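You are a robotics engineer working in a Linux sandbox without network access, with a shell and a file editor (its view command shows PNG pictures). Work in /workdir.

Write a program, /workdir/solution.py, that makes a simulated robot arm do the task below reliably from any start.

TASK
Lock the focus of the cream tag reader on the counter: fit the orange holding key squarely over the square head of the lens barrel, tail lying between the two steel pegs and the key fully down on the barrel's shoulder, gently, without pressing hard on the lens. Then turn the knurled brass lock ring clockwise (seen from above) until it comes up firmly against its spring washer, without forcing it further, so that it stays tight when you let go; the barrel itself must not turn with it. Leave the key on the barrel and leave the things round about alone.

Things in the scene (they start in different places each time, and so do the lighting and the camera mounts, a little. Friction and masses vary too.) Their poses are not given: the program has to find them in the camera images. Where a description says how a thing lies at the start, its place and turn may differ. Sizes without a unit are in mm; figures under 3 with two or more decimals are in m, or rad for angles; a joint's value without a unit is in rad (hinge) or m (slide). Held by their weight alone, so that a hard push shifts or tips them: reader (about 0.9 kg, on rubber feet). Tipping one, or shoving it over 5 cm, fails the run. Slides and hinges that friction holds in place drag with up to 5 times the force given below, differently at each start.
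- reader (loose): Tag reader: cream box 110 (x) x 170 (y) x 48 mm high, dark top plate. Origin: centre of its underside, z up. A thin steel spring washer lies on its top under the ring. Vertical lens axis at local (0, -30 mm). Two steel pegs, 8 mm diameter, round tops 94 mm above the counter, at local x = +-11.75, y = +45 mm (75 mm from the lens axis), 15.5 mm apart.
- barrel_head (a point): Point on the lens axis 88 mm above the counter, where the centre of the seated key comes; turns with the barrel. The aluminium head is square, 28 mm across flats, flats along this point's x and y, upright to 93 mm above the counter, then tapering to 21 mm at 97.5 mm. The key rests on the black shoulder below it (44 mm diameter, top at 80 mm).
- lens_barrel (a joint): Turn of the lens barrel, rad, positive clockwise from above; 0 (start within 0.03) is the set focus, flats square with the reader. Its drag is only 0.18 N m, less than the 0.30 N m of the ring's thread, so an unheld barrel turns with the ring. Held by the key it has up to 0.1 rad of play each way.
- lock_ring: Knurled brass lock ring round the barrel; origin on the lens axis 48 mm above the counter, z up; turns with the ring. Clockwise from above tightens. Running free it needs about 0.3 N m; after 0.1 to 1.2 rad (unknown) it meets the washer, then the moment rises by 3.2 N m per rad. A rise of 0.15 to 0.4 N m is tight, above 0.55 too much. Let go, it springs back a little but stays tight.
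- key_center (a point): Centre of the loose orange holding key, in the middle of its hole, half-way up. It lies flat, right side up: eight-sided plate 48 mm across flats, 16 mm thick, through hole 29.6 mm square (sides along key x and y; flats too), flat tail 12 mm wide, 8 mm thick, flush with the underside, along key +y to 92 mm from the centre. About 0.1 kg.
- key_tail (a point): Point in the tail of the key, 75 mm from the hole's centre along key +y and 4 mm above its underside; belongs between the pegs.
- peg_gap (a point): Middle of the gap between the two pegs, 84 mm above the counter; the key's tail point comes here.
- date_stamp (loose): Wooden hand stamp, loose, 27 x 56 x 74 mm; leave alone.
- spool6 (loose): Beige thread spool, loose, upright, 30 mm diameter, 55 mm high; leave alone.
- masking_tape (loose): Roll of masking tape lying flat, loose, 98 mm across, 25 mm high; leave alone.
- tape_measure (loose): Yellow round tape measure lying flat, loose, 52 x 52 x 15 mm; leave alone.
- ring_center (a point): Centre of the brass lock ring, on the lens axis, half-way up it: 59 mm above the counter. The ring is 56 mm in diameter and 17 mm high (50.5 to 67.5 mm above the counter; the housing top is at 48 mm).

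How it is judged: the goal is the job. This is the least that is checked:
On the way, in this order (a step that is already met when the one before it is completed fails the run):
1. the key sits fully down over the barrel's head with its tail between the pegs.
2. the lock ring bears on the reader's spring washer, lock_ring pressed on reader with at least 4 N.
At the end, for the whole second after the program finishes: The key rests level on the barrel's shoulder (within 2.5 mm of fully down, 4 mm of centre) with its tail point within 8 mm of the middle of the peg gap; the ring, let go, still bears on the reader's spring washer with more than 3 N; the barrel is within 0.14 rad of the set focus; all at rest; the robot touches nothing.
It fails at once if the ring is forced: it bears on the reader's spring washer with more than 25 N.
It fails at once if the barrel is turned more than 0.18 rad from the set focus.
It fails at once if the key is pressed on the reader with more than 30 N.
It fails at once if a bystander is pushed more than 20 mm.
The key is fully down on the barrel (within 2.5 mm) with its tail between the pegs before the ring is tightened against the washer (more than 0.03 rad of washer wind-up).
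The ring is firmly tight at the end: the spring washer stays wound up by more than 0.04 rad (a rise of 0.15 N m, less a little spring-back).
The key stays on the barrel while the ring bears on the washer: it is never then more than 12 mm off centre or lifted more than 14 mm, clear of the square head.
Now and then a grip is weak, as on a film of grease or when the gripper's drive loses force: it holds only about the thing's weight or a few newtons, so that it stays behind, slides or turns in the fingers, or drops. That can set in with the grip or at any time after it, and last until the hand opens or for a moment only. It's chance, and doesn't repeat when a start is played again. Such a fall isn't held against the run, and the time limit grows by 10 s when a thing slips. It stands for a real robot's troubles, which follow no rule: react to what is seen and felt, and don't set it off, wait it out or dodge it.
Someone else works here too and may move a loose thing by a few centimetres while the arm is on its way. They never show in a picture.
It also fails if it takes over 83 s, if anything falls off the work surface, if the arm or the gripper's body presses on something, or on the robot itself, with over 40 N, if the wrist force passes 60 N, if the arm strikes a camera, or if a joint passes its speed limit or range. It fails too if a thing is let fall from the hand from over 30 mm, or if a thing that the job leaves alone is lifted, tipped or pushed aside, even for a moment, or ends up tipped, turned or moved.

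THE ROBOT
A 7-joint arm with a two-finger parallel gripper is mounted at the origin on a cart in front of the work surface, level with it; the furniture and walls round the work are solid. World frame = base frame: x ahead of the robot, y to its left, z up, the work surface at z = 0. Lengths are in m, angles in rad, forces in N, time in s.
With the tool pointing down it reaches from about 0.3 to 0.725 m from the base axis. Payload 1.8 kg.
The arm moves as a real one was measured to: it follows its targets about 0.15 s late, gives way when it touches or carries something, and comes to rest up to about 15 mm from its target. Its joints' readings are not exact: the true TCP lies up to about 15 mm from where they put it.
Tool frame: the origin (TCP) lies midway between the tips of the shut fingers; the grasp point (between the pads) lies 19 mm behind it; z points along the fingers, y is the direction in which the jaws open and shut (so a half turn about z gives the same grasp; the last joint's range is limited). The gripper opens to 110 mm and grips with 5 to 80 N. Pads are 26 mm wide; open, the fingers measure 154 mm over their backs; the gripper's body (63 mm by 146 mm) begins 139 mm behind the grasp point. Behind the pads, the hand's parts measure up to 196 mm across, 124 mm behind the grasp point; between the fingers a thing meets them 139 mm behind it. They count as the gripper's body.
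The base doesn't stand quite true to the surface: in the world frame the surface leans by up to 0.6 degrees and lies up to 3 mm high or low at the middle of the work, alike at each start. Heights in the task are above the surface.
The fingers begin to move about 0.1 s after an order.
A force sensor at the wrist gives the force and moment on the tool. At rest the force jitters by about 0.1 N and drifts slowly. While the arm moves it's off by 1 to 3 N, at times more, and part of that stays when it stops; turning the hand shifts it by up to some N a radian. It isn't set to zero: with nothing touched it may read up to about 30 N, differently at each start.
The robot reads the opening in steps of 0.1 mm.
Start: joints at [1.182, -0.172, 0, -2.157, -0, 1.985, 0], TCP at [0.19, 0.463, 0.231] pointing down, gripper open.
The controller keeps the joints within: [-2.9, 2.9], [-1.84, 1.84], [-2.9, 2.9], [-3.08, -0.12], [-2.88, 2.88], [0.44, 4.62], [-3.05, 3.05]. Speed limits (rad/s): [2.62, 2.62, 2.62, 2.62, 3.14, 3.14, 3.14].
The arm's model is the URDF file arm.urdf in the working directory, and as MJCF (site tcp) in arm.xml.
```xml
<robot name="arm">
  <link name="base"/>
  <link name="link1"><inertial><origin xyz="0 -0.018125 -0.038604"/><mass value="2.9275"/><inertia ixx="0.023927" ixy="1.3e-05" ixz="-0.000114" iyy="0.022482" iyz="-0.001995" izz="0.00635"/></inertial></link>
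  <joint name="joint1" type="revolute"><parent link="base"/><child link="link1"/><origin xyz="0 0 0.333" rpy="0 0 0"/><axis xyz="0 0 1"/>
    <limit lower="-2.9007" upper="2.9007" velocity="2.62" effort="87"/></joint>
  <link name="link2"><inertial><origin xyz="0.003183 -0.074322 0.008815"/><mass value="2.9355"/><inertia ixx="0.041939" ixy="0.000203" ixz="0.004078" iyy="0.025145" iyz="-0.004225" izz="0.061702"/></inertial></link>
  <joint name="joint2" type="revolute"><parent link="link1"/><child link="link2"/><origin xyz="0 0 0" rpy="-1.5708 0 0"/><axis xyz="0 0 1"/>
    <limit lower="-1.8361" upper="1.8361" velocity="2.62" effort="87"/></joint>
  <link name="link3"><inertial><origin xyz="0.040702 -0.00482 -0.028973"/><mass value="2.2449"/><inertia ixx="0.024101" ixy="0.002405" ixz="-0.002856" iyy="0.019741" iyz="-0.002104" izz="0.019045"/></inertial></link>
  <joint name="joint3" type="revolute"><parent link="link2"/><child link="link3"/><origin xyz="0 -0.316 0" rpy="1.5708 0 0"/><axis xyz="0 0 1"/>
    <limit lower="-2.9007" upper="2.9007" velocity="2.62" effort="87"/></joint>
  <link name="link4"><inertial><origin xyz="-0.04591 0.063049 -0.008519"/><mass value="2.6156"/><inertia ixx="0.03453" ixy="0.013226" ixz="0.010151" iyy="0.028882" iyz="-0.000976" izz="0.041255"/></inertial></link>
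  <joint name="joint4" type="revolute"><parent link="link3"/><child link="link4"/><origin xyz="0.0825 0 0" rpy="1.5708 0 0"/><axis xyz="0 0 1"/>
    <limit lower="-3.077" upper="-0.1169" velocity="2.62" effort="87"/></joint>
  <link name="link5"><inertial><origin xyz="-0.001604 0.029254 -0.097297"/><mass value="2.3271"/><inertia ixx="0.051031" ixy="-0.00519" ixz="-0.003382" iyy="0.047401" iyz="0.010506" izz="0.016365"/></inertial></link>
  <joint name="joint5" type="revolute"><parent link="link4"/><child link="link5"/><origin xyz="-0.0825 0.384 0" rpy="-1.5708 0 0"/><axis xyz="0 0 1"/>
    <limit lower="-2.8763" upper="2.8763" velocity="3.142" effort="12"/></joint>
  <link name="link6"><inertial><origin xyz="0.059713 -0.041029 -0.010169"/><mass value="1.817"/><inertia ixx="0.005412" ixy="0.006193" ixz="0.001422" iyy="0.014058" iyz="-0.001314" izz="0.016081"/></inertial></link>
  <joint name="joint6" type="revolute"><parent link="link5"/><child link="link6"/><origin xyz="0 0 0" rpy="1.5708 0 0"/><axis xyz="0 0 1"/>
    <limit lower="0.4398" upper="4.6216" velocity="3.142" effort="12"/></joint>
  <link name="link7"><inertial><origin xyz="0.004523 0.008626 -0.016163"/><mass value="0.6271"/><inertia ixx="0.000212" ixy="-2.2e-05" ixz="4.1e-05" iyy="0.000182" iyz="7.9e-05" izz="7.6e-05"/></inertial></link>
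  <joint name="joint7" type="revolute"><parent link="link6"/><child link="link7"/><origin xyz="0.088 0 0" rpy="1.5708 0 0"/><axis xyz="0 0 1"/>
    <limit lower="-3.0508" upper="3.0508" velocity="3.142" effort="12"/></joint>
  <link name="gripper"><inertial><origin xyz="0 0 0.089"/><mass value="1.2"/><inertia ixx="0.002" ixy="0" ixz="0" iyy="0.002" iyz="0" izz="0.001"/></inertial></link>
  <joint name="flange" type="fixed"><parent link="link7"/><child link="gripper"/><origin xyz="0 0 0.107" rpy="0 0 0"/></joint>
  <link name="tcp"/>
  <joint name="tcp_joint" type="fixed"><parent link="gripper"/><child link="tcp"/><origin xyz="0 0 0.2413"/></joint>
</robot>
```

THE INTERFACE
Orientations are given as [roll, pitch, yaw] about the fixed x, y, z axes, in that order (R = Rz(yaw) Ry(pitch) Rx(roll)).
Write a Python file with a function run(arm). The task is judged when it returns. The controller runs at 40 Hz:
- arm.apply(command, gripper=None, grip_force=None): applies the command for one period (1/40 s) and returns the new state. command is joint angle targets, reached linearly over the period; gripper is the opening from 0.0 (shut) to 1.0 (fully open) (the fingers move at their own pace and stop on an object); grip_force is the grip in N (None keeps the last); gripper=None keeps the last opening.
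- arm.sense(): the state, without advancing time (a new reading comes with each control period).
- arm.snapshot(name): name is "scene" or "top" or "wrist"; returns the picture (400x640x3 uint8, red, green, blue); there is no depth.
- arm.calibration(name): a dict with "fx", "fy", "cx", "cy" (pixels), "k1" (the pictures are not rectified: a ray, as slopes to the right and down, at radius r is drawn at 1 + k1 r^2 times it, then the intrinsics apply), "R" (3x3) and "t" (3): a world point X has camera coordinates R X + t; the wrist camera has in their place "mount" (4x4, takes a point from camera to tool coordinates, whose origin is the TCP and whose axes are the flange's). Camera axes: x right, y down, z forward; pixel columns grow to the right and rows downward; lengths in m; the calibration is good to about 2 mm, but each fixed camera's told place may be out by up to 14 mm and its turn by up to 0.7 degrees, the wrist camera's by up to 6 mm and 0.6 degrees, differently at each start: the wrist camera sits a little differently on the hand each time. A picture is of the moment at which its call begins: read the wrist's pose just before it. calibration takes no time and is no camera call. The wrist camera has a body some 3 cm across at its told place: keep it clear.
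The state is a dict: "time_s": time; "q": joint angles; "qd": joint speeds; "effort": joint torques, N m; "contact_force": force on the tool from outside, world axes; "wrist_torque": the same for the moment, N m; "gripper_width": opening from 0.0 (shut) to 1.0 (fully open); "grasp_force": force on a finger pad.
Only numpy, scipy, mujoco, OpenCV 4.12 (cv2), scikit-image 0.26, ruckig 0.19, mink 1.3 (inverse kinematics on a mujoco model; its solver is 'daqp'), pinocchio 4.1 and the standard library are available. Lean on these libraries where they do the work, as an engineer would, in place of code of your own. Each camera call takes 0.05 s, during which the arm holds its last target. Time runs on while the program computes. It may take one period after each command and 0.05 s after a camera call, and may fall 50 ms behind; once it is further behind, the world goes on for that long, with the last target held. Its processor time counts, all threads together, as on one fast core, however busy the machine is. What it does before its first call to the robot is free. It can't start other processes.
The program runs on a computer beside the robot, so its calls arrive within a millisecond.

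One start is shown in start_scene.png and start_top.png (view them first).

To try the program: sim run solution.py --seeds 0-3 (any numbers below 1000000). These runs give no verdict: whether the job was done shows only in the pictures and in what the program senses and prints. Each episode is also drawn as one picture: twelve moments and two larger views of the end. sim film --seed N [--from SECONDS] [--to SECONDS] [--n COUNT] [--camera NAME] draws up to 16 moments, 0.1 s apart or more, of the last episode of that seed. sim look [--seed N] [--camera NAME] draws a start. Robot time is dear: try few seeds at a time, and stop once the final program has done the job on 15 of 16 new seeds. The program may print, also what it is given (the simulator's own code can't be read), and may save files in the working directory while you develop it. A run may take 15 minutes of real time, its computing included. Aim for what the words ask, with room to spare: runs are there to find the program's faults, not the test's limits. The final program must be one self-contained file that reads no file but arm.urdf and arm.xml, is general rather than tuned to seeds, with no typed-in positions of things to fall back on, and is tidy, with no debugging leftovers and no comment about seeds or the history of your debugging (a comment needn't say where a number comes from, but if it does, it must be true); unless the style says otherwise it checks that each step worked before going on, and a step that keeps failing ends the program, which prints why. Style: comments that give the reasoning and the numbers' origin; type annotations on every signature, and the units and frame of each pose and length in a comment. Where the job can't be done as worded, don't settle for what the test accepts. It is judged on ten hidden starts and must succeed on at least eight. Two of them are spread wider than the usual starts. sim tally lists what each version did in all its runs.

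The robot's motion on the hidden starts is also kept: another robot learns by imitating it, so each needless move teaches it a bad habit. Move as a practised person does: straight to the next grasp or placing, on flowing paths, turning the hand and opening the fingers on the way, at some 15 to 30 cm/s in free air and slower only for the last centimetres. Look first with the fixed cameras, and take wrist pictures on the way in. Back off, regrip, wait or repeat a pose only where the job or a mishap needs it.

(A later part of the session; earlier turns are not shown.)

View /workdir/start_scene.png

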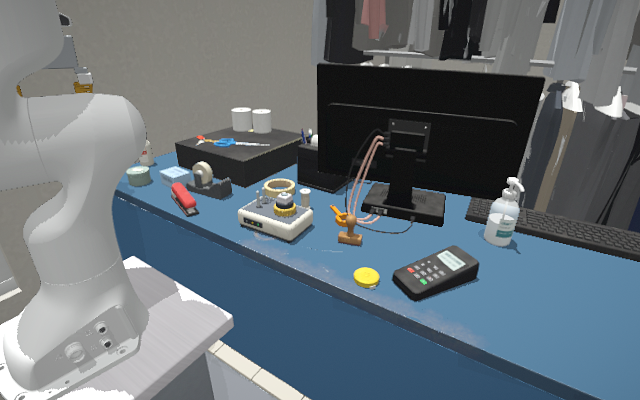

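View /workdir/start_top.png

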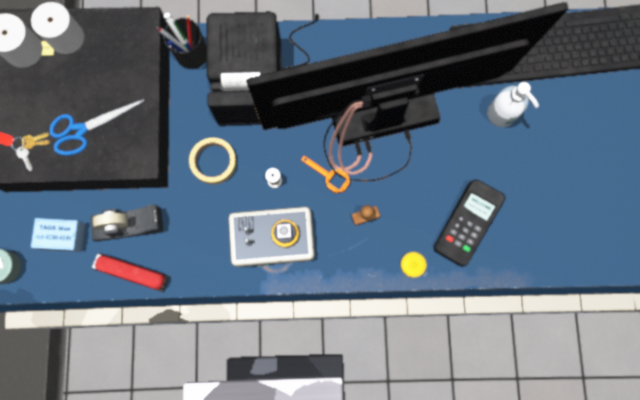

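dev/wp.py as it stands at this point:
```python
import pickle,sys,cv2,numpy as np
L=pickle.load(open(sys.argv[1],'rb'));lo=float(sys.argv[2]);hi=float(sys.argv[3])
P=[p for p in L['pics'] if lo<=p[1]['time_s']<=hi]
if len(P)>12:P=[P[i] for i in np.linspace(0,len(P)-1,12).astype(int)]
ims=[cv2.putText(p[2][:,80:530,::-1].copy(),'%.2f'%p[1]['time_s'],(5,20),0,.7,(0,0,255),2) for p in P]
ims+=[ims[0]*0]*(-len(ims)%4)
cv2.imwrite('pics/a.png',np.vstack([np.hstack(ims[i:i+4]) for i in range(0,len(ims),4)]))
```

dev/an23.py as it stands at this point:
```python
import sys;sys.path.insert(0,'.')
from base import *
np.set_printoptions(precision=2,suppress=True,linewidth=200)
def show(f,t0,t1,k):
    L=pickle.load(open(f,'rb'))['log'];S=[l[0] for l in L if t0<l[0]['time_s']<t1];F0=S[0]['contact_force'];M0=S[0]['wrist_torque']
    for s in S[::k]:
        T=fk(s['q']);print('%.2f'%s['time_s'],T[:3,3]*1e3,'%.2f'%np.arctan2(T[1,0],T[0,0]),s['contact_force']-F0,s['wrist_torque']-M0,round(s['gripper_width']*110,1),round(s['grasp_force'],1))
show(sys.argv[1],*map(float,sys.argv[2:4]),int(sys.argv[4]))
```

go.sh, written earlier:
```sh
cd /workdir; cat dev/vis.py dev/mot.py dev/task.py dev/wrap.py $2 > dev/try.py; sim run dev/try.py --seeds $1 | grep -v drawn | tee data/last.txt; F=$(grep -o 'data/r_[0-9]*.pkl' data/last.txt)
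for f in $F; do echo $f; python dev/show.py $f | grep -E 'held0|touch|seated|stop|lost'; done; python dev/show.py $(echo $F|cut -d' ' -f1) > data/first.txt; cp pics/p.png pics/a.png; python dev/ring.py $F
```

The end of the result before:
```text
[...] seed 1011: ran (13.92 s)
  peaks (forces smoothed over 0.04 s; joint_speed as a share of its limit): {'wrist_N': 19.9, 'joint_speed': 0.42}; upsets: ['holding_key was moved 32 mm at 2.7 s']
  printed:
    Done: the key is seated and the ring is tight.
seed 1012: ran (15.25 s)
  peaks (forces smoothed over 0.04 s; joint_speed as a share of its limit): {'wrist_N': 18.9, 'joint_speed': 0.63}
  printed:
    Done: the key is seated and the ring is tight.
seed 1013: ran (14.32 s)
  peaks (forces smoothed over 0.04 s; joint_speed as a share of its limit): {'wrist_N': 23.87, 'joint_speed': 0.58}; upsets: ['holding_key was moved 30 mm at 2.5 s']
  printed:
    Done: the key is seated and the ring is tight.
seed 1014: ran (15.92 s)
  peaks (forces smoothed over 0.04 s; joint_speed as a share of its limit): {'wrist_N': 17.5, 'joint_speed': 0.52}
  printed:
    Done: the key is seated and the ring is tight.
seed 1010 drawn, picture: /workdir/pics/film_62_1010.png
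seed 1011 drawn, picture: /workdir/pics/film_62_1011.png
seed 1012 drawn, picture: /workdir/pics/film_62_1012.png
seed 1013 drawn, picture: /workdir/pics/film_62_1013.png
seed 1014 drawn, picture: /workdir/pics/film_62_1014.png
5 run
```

```bash
cd /workdir && bash dev/go.sh 1004
```

View /workdir/pics/p.png

```text
seed 1004: ran (22.42 s)
  peaks (forces smoothed over 0.04 s; joint_speed as a share of its limit): {'wrist_N': 19.42, 'joint_speed': 0.5}; upsets: ['holding_key was moved 32 mm at 2.9 s']
  printed:
    6.7 s: the key slipped in the jaws
    Done: the key is seated and the ring is tight.
    data/r_14259571.pkl
1 run
data/r_14259571.pkl
 5.15 held0 dot -0.06 tcp [ 420.6 -301.8    8.5] 
 5.15 held0 45.2 tcp [ 420.6 -301.8    8.5] [ -0.9  -0.4   5.5 179.8 -10.    0.3]
11.93 lost 0.00  tcp [ 421.2 -302.6   11.5] [ 421.5 -302.6    2.6   -0.6    0.2    5.9]
12.50 held0 dot -0.06 tcp [ 421.2 -302.4    8.1] 
12.50 held0 43.5 tcp [ 421.2 -302.4    8.1] [ -0.6  -0.4   4.8 179.7 -10.    0.1]
15.55 touch 0.6 5.9N tcp [479.1 -86.2  85.9] 
16.07 seated     tcp [479.5 -86.3  86.3] [-0.7 -0.7  0.2  0.1  0.7  0.4]
16.07 stop plan 0.74 0.00 tcp [479.5 -86.3  86.3] [479.1 -87.3   2.   -0.4   1.4  84.8]
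19.68 stop a=0.809 level=0.311 rise=0.259 met=0.7486249580042537 (np.True_, False, np.False_) tcp [479.  -84.5  57.3] 
21.12 seated     tcp [478.9 -84.6 137.3] [ 0.5 -0.   0.8  0.5  0.5 -1.3]
```

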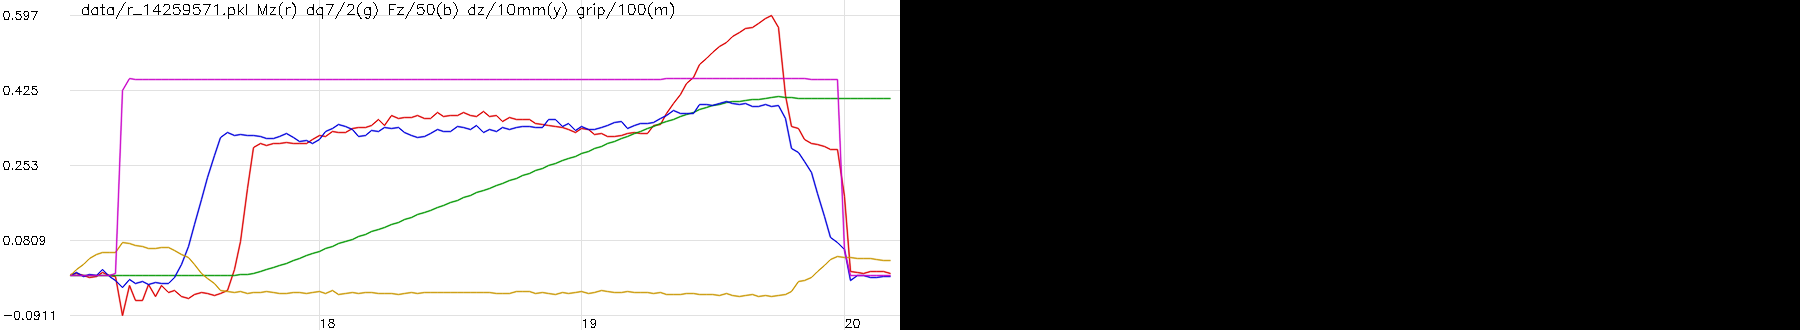

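```bash
cd /workdir && sed -n '10,26p' data/first.txt; python dev/wp.py data/r_14259571.pkl 5.0 12.6; python dev/an23.py data/r_14259571.pkl 5.0 7.0 4
```

View /workdir/pics/a.png

```text
 4.47 key        tcp [ 420.5 -303.1   19.3] [ 420.7 -302.2    2.7   -0.6    0.5    5.9]
 4.75 key        tcp [ 420.8 -302.     8.9] [ 420.8 -301.9    2.7   -0.7    0.4    5.9]
 5.15 held0 dot -0.06 tcp [ 420.6 -301.8    8.5] 
 5.15 held0 45.2 tcp [ 420.6 -301.8    8.5] [ -0.9  -0.4   5.5 179.8 -10.    0.3]
 5.38 held       tcp [ 421.1 -301.7   12.2] [ -0.8  -0.4   5.  179.6 -10.7   0.3]
 5.60 held       tcp [ 420.6 -301.1   48.3] [ -0.8  -0.4   5.  179.6 -10.7   0.3]
 5.85 held       tcp [ 421.3 -301.   104.6] [ -0.8  -0.4   5.  179.8 -10.6   0.3]
 6.10 held       tcp [ 435.4 -276.6  129.3] [ -0.8  -0.4   5.1 179.9 -10.5   0.3]
 6.35 held       tcp [ 451.9 -213.7  127.8] [ -0.8  -0.4   5.1 179.8 -10.6   0.3]
 6.60 held       tcp [ 464.7 -152.9  130. ] 
 6.72 held       tcp [ 470.2 -128.5  130.1] 
11.82 reader     tcp [ 421.2 -302.5   11.4] 
11.93 lost 0.00  tcp [ 421.2 -302.6   11.5] [ 421.5 -302.6    2.6   -0.6    0.2    5.9]
12.10 key        tcp [ 421.3 -302.5   10.2] [ 421.5 -302.6    2.6   -0.6    0.2    5.9]
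12.50 held0 dot -0.06 tcp [ 421.2 -302.4    8.1] 
12.50 held0 43.5 tcp [ 421.2 -302.4    8.1] [ -0.6  -0.4   4.8 179.7 -10.    0.1]
12.72 held       tcp [ 421.6 -302.7   12.1] [ -0.5  -0.4   4.4 179.6 -10.4   0.1]
5.03 [ 420.69 -301.79    8.54] 0.10 [0. 0. 0.] [0. 0. 0.] 45.2 45.0
5.17 [ 420.66 -301.78    8.53] 0.10 [0.22 0.14 0.08] [ 0.05 -0.03  0.  ] 45.2 45.0
5.28 [ 420.74 -301.87    8.7 ] 0.10 [-0.42  0.12 -1.37] [0.05 0.13 0.  ] 45.2 45.0
5.42 [ 421.22 -301.6    16.78] 0.10 [-0.34 -1.61 -1.82] [0.05 0.11 0.01] 45.2 45.0
5.53 [ 421.12 -301.2    31.77] 0.10 [-0.37  0.08 -3.7 ] [0.05 0.13 0.01] 45.2 45.0
5.67 [ 420.07 -301.29   66.55] 0.10 [ 0.34 -1.06 -2.27] [0.03 0.09 0.01] 45.2 45.0
5.78 [ 420.25 -301.28   89.04] 0.10 [-0.91  1.53 -0.61] [0.04 0.1  0.01] 45.2 45.0
5.92 [ 423.31 -299.37  117.9 ] 0.11 [-1.72 -2.77  0.09] [-0.28  0.34 -0.08] 45.2 45.0
6.03 [ 429.46 -289.78  127.51] 0.18 [ 0.32 -1.36  0.26] [-0.18  0.08 -0.03] 45.2 45.0
6.17 [ 441.47 -260.13  128.38] 0.37 [-1.89 -0.54 -3.51] [-0.31  0.04 -0.09] 45.2 45.0
6.28 [ 447.84 -234.55  127.56] 0.54 [-1.56 -0.43  0.25] [-0.14  0.04 -0.01] 45.2 45.0
6.42 [ 456.03 -193.29  128.74] 0.81 [ 1.02  0.78 -0.53] [-0.15  0.01 -0.03] 46.0 9.2
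6.53 [ 461.17 -169.44  129.64] 0.97 [ 0.96  2.16 -0.7 ] [-0.15 -0.09 -0.  ] 42.6 45.0
6.72 [ 470.19 -128.51  130.05] 1.23 [ 0.09  3.1  -0.07] [-0.36 -0.13  0.  ] 42.6 45.0
6.83 [ 473.94 -112.9   129.8 ] 1.33 [ 2.64  1.24 -0.46] [-0.19 -0.21  0.  ] 42.6 45.0
6.92 [ 475.46 -102.82  129.61] 1.39 [ 0.4   3.92 -1.59] [-0.12 -0.28  0.01] 42.6 45.0
```

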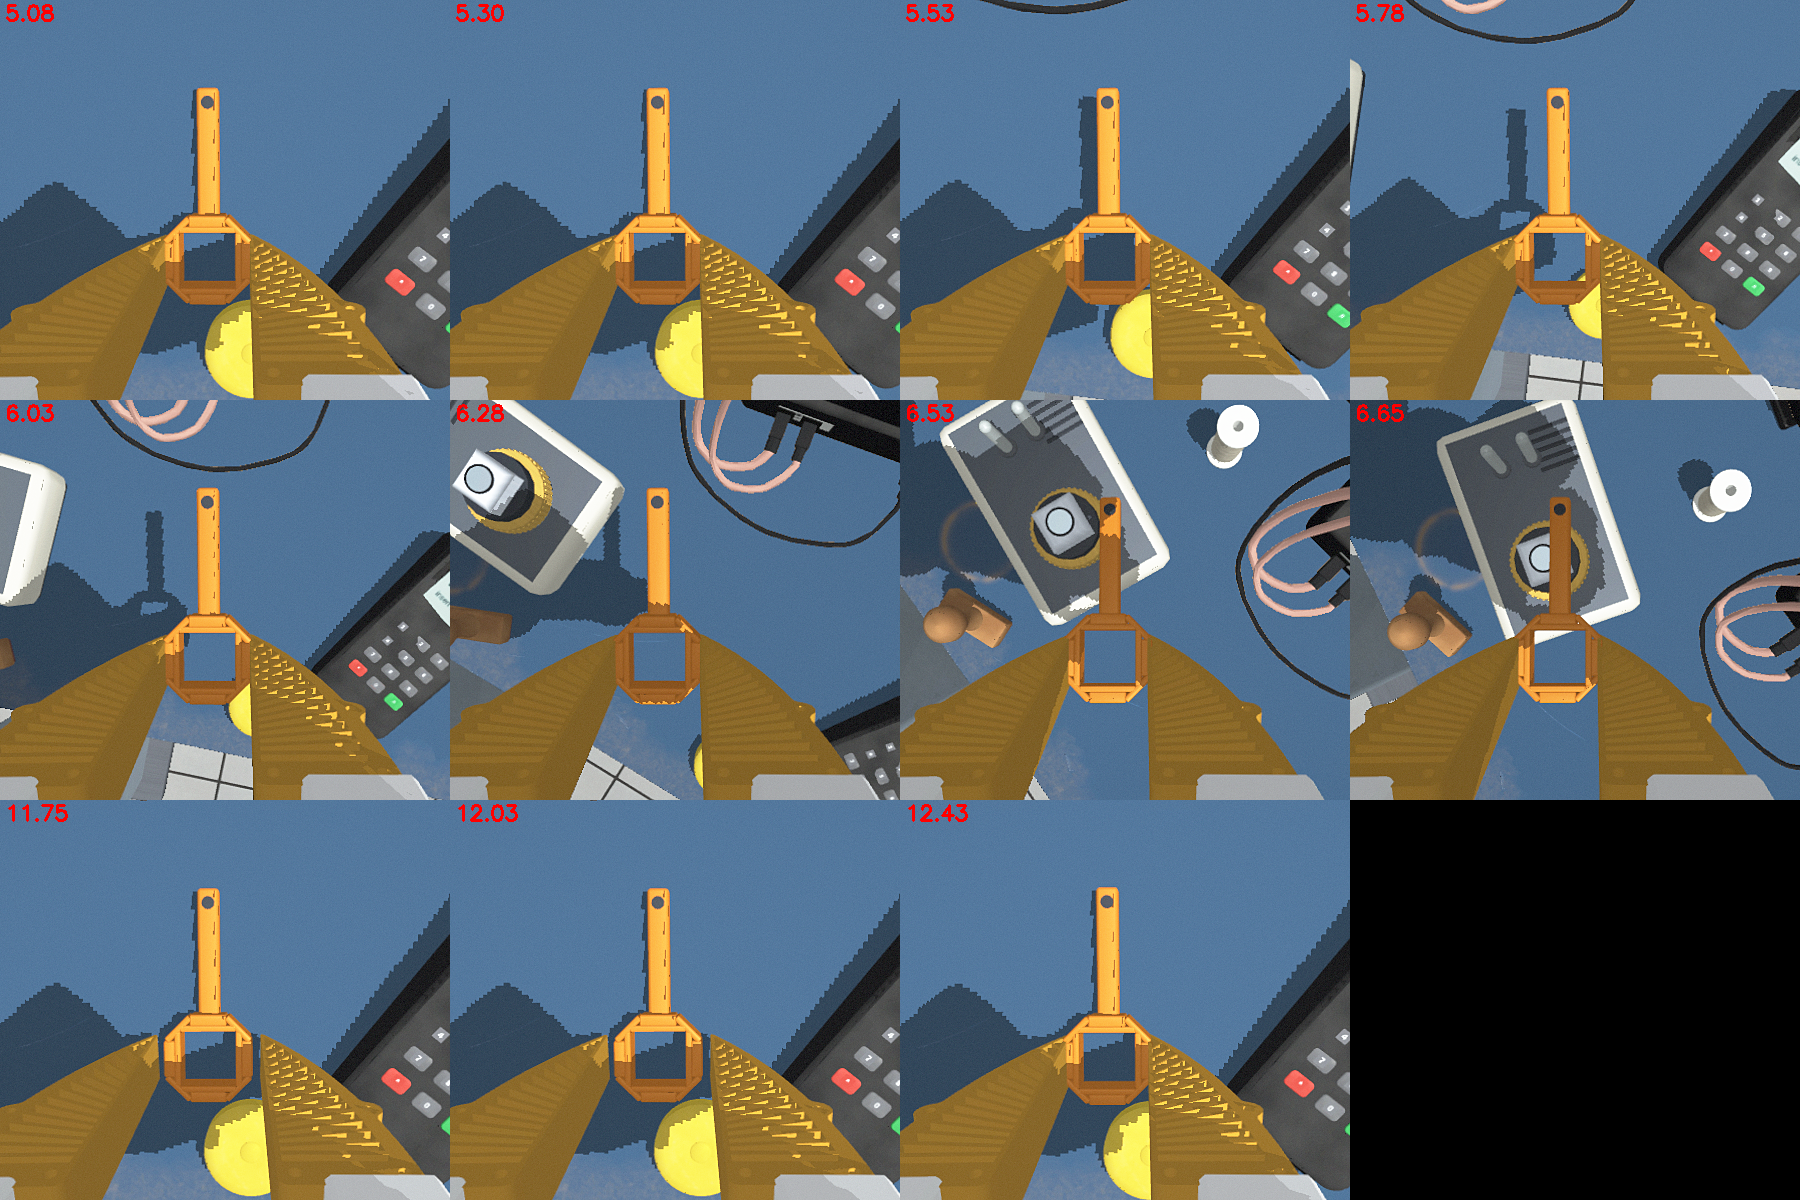

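```bash
cd /workdir && sim run solution.py --seeds 1015-1019 | grep -v drawn; python - <<'E'
import cv2,glob,numpy as np
t=[]
for s in range(1004,1020):
    f=sorted(glob.glob(f'pics/film_*_{s}.png'),key=lambda f:int(f.split('_')[1]))[0]
    a=cv2.imread(f)[675:,60:510].copy();a=(255*(a/255.)**.7).astype(np.uint8);cv2.putText(a,str(s),(5,30),0,.9,(0,0,255),2);t.append(a)
cv2.imwrite('pics/b.png',np.vstack([np.hstack(t[i:i+4]) for i in range(0,16,4)]))
E
sim tally | tail -9; python -c "
import ast,sys
t=ast.parse(open('solution.py').read())
for n in ast.walk(t):
    if isinstance(n,ast.FunctionDef) and (n.returns is None or any(a.annotation is None and a.arg!='self' for a in n.args.args)):print(n.name)
"; grep -niE 'seed|dbg|debug|open\(' solution.py
```

View /workdir/pics/b.png

```text
seed 1015: ran (13.97 s)
  peaks (forces smoothed over 0.04 s; joint_speed as a share of its limit): {'wrist_N': 23.36, 'joint_speed': 0.42}; upsets: ['holding_key was moved 29 mm at 2.6 s']
  printed:
    Done: the key is seated and the ring is tight.
seed 1016: ran (14.62 s)
  peaks (forces smoothed over 0.04 s; joint_speed as a share of its limit): {'wrist_N': 18.8, 'joint_speed': 0.53}; upsets: ['holding_key was moved 24 mm at 3.1 s']
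  printed:
    Done: the key is seated and the ring is tight.
seed 1017: ran (14.52 s)
  peaks (forces smoothed over 0.04 s; joint_speed as a share of its limit): {'wrist_N': 21.84, 'joint_speed': 0.55}
  printed:
    Done: the key is seated and the ring is tight.
seed 1018: ran (15.32 s)
  peaks (forces smoothed over 0.04 s; joint_speed as a share of its limit): {'wrist_N': 18.88, 'joint_speed': 0.51}
  printed:
    Done: the key is seated and the ring is tight.
seed 1019: ran (15.42 s)
  peaks (forces smoothed over 0.04 s; joint_speed as a share of its limit): {'wrist_N': 19.17, 'joint_speed': 0.69}; upsets: ['holding_key was moved 17 mm at 2.5 s']
  printed:
    Done: the key is seated and the ring is tight.
5 run
version 13, solution.py: 3 runs, on seeds 13,139,165; peak wrist force 22 N, highest fall 0 mm, largest shift of a thing to be left alone 0 mm
version 14, dev/try.py: 1 runs, on seeds 139; peak wrist force 18 N, highest fall 0 mm, largest shift of a thing to be left alone 0 mm
version 15, dev/try.py: 3 runs, on seeds 117-118,139; peak wrist force 20 N, highest fall 0 mm, largest shift of a thing to be left alone 0 mm
version 16, dev/try.py: 1 runs, on seeds 117; peak wrist force 20 N, highest fall 0 mm, largest shift of a thing to be left alone 0 mm
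version 17, solution.py: 5 runs, on seeds 139,1000-1003; peak wrist force 22 N, highest fall 0 mm, largest shift of a thing to be left alone 4 mm
version 18, dev/try.py: 1 runs, on seeds 1001; peak wrist force 16 N, highest fall 0 mm, largest shift of a thing to be left alone 0 mm
version 19, dev/try.py: 2 runs, on seeds 139,1001; peak wrist force 19 N, highest fall 0 mm, largest shift of a thing to be left alone 0 mm
version 20, solution.py as it stands: 16 runs, on seeds 1004-1019; peak wrist force 25 N, highest fall 0 mm, largest shift of a thing to be left alone 0 mm
version 21, dev/try.py: 1 runs, on seeds 1004; peak wrist force 19 N, highest fall 0 mm, largest shift of a thing to be left alone 0 mm
```

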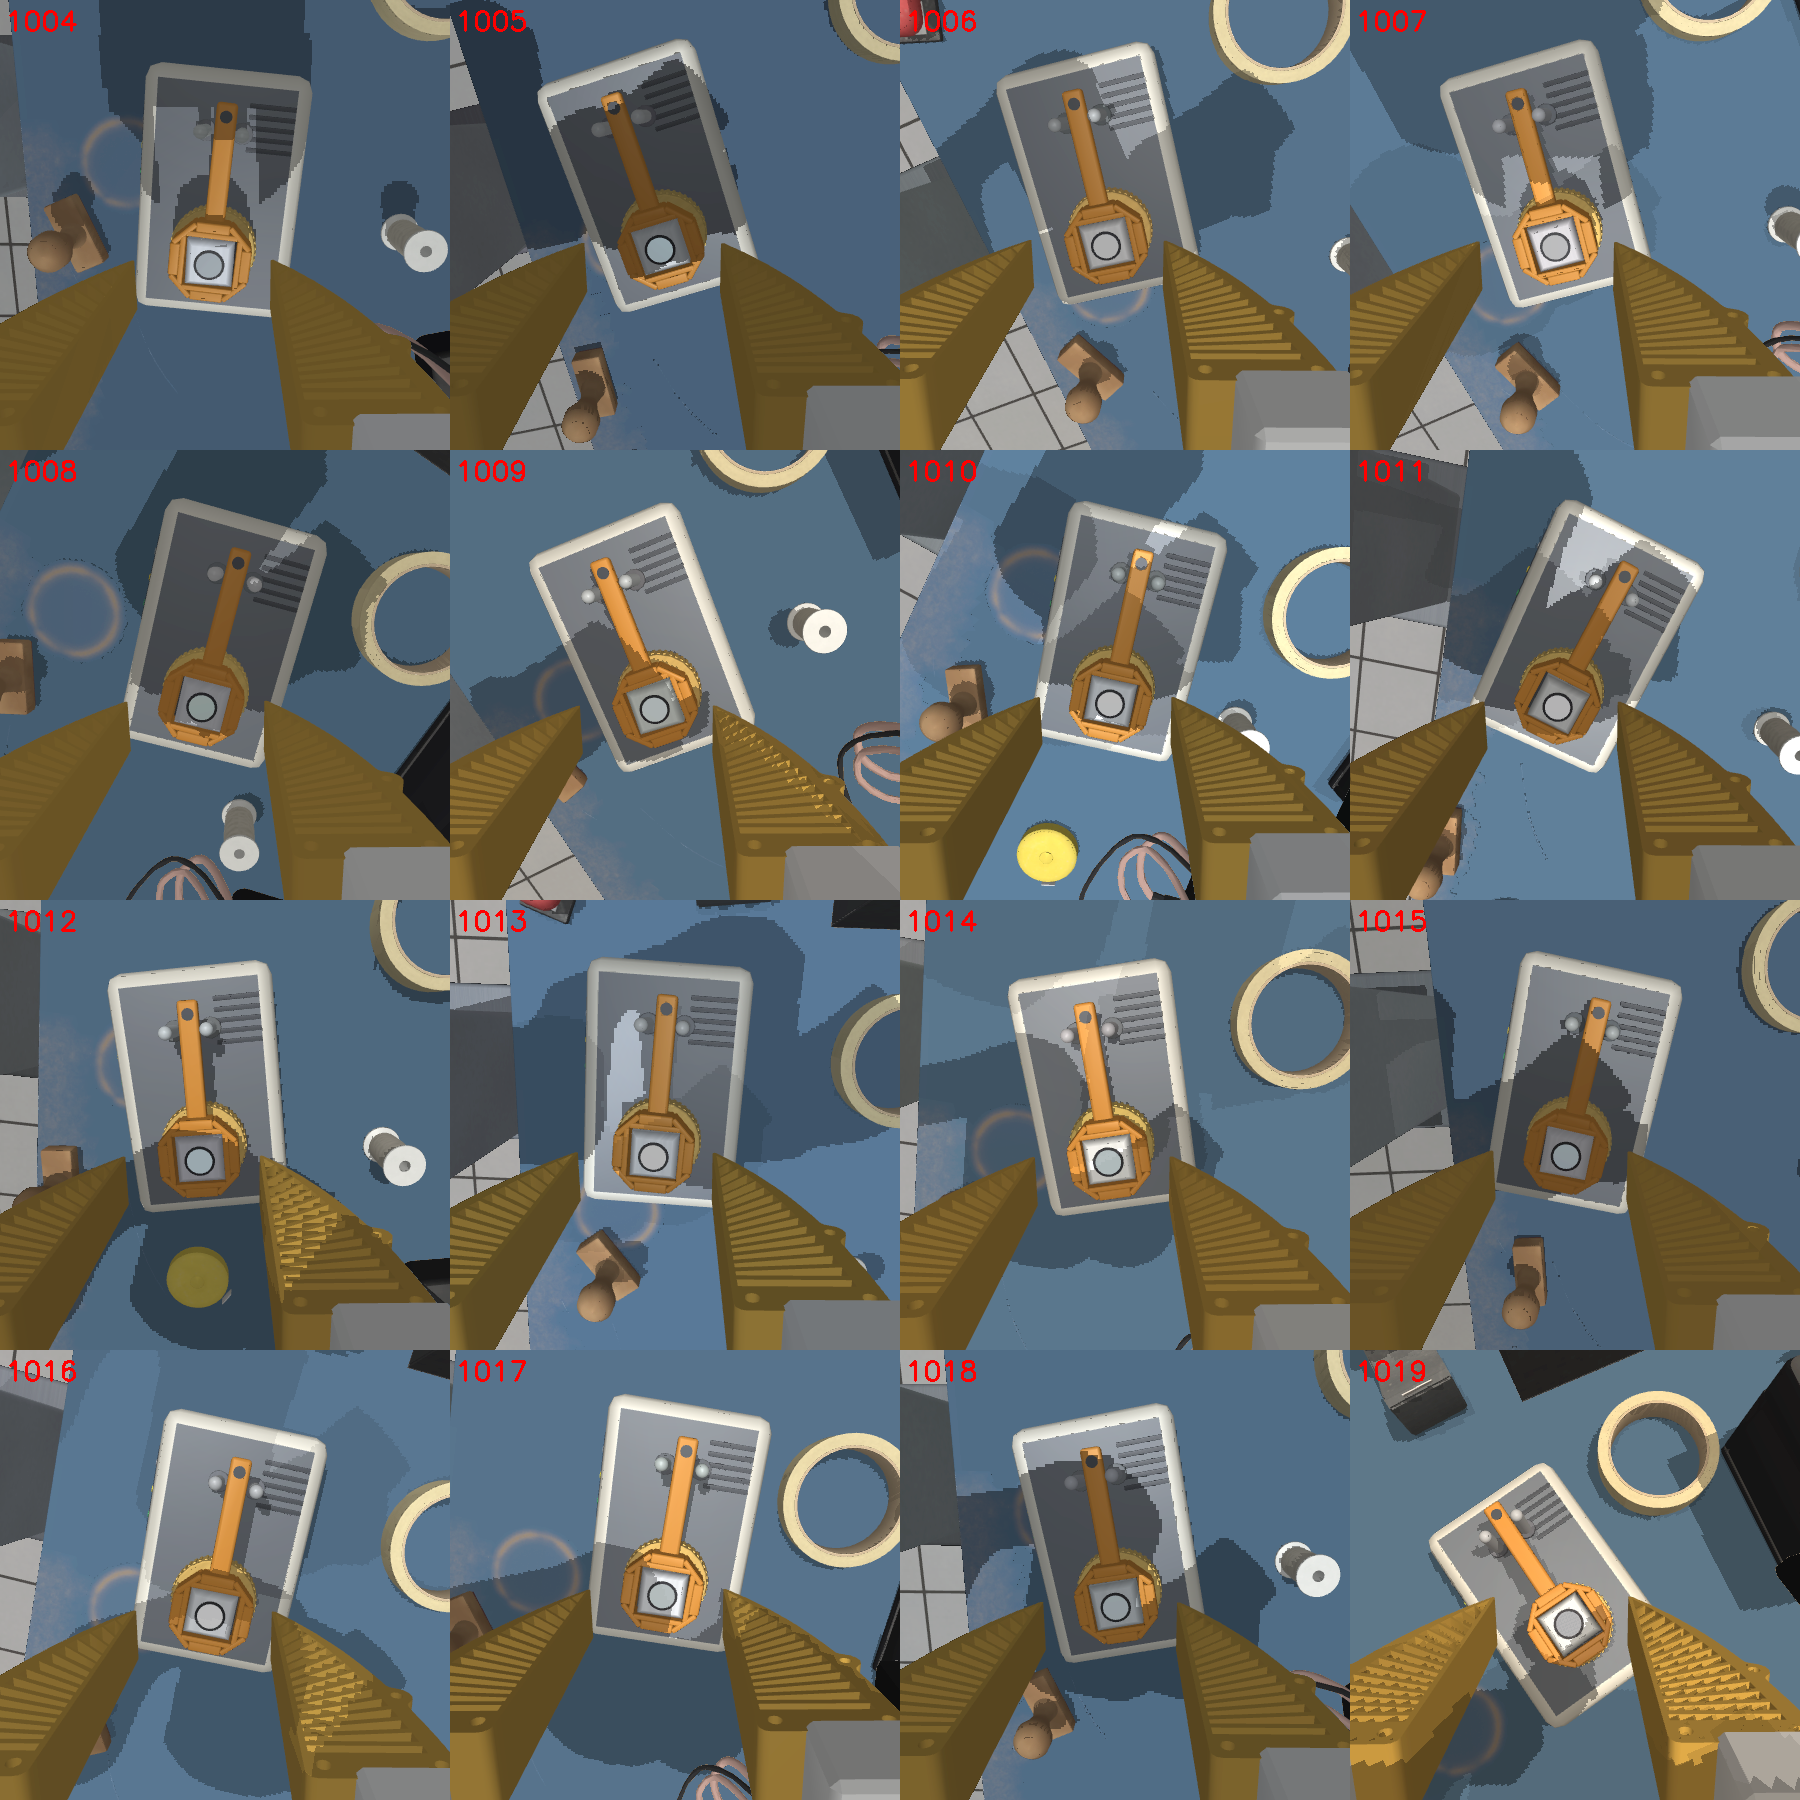

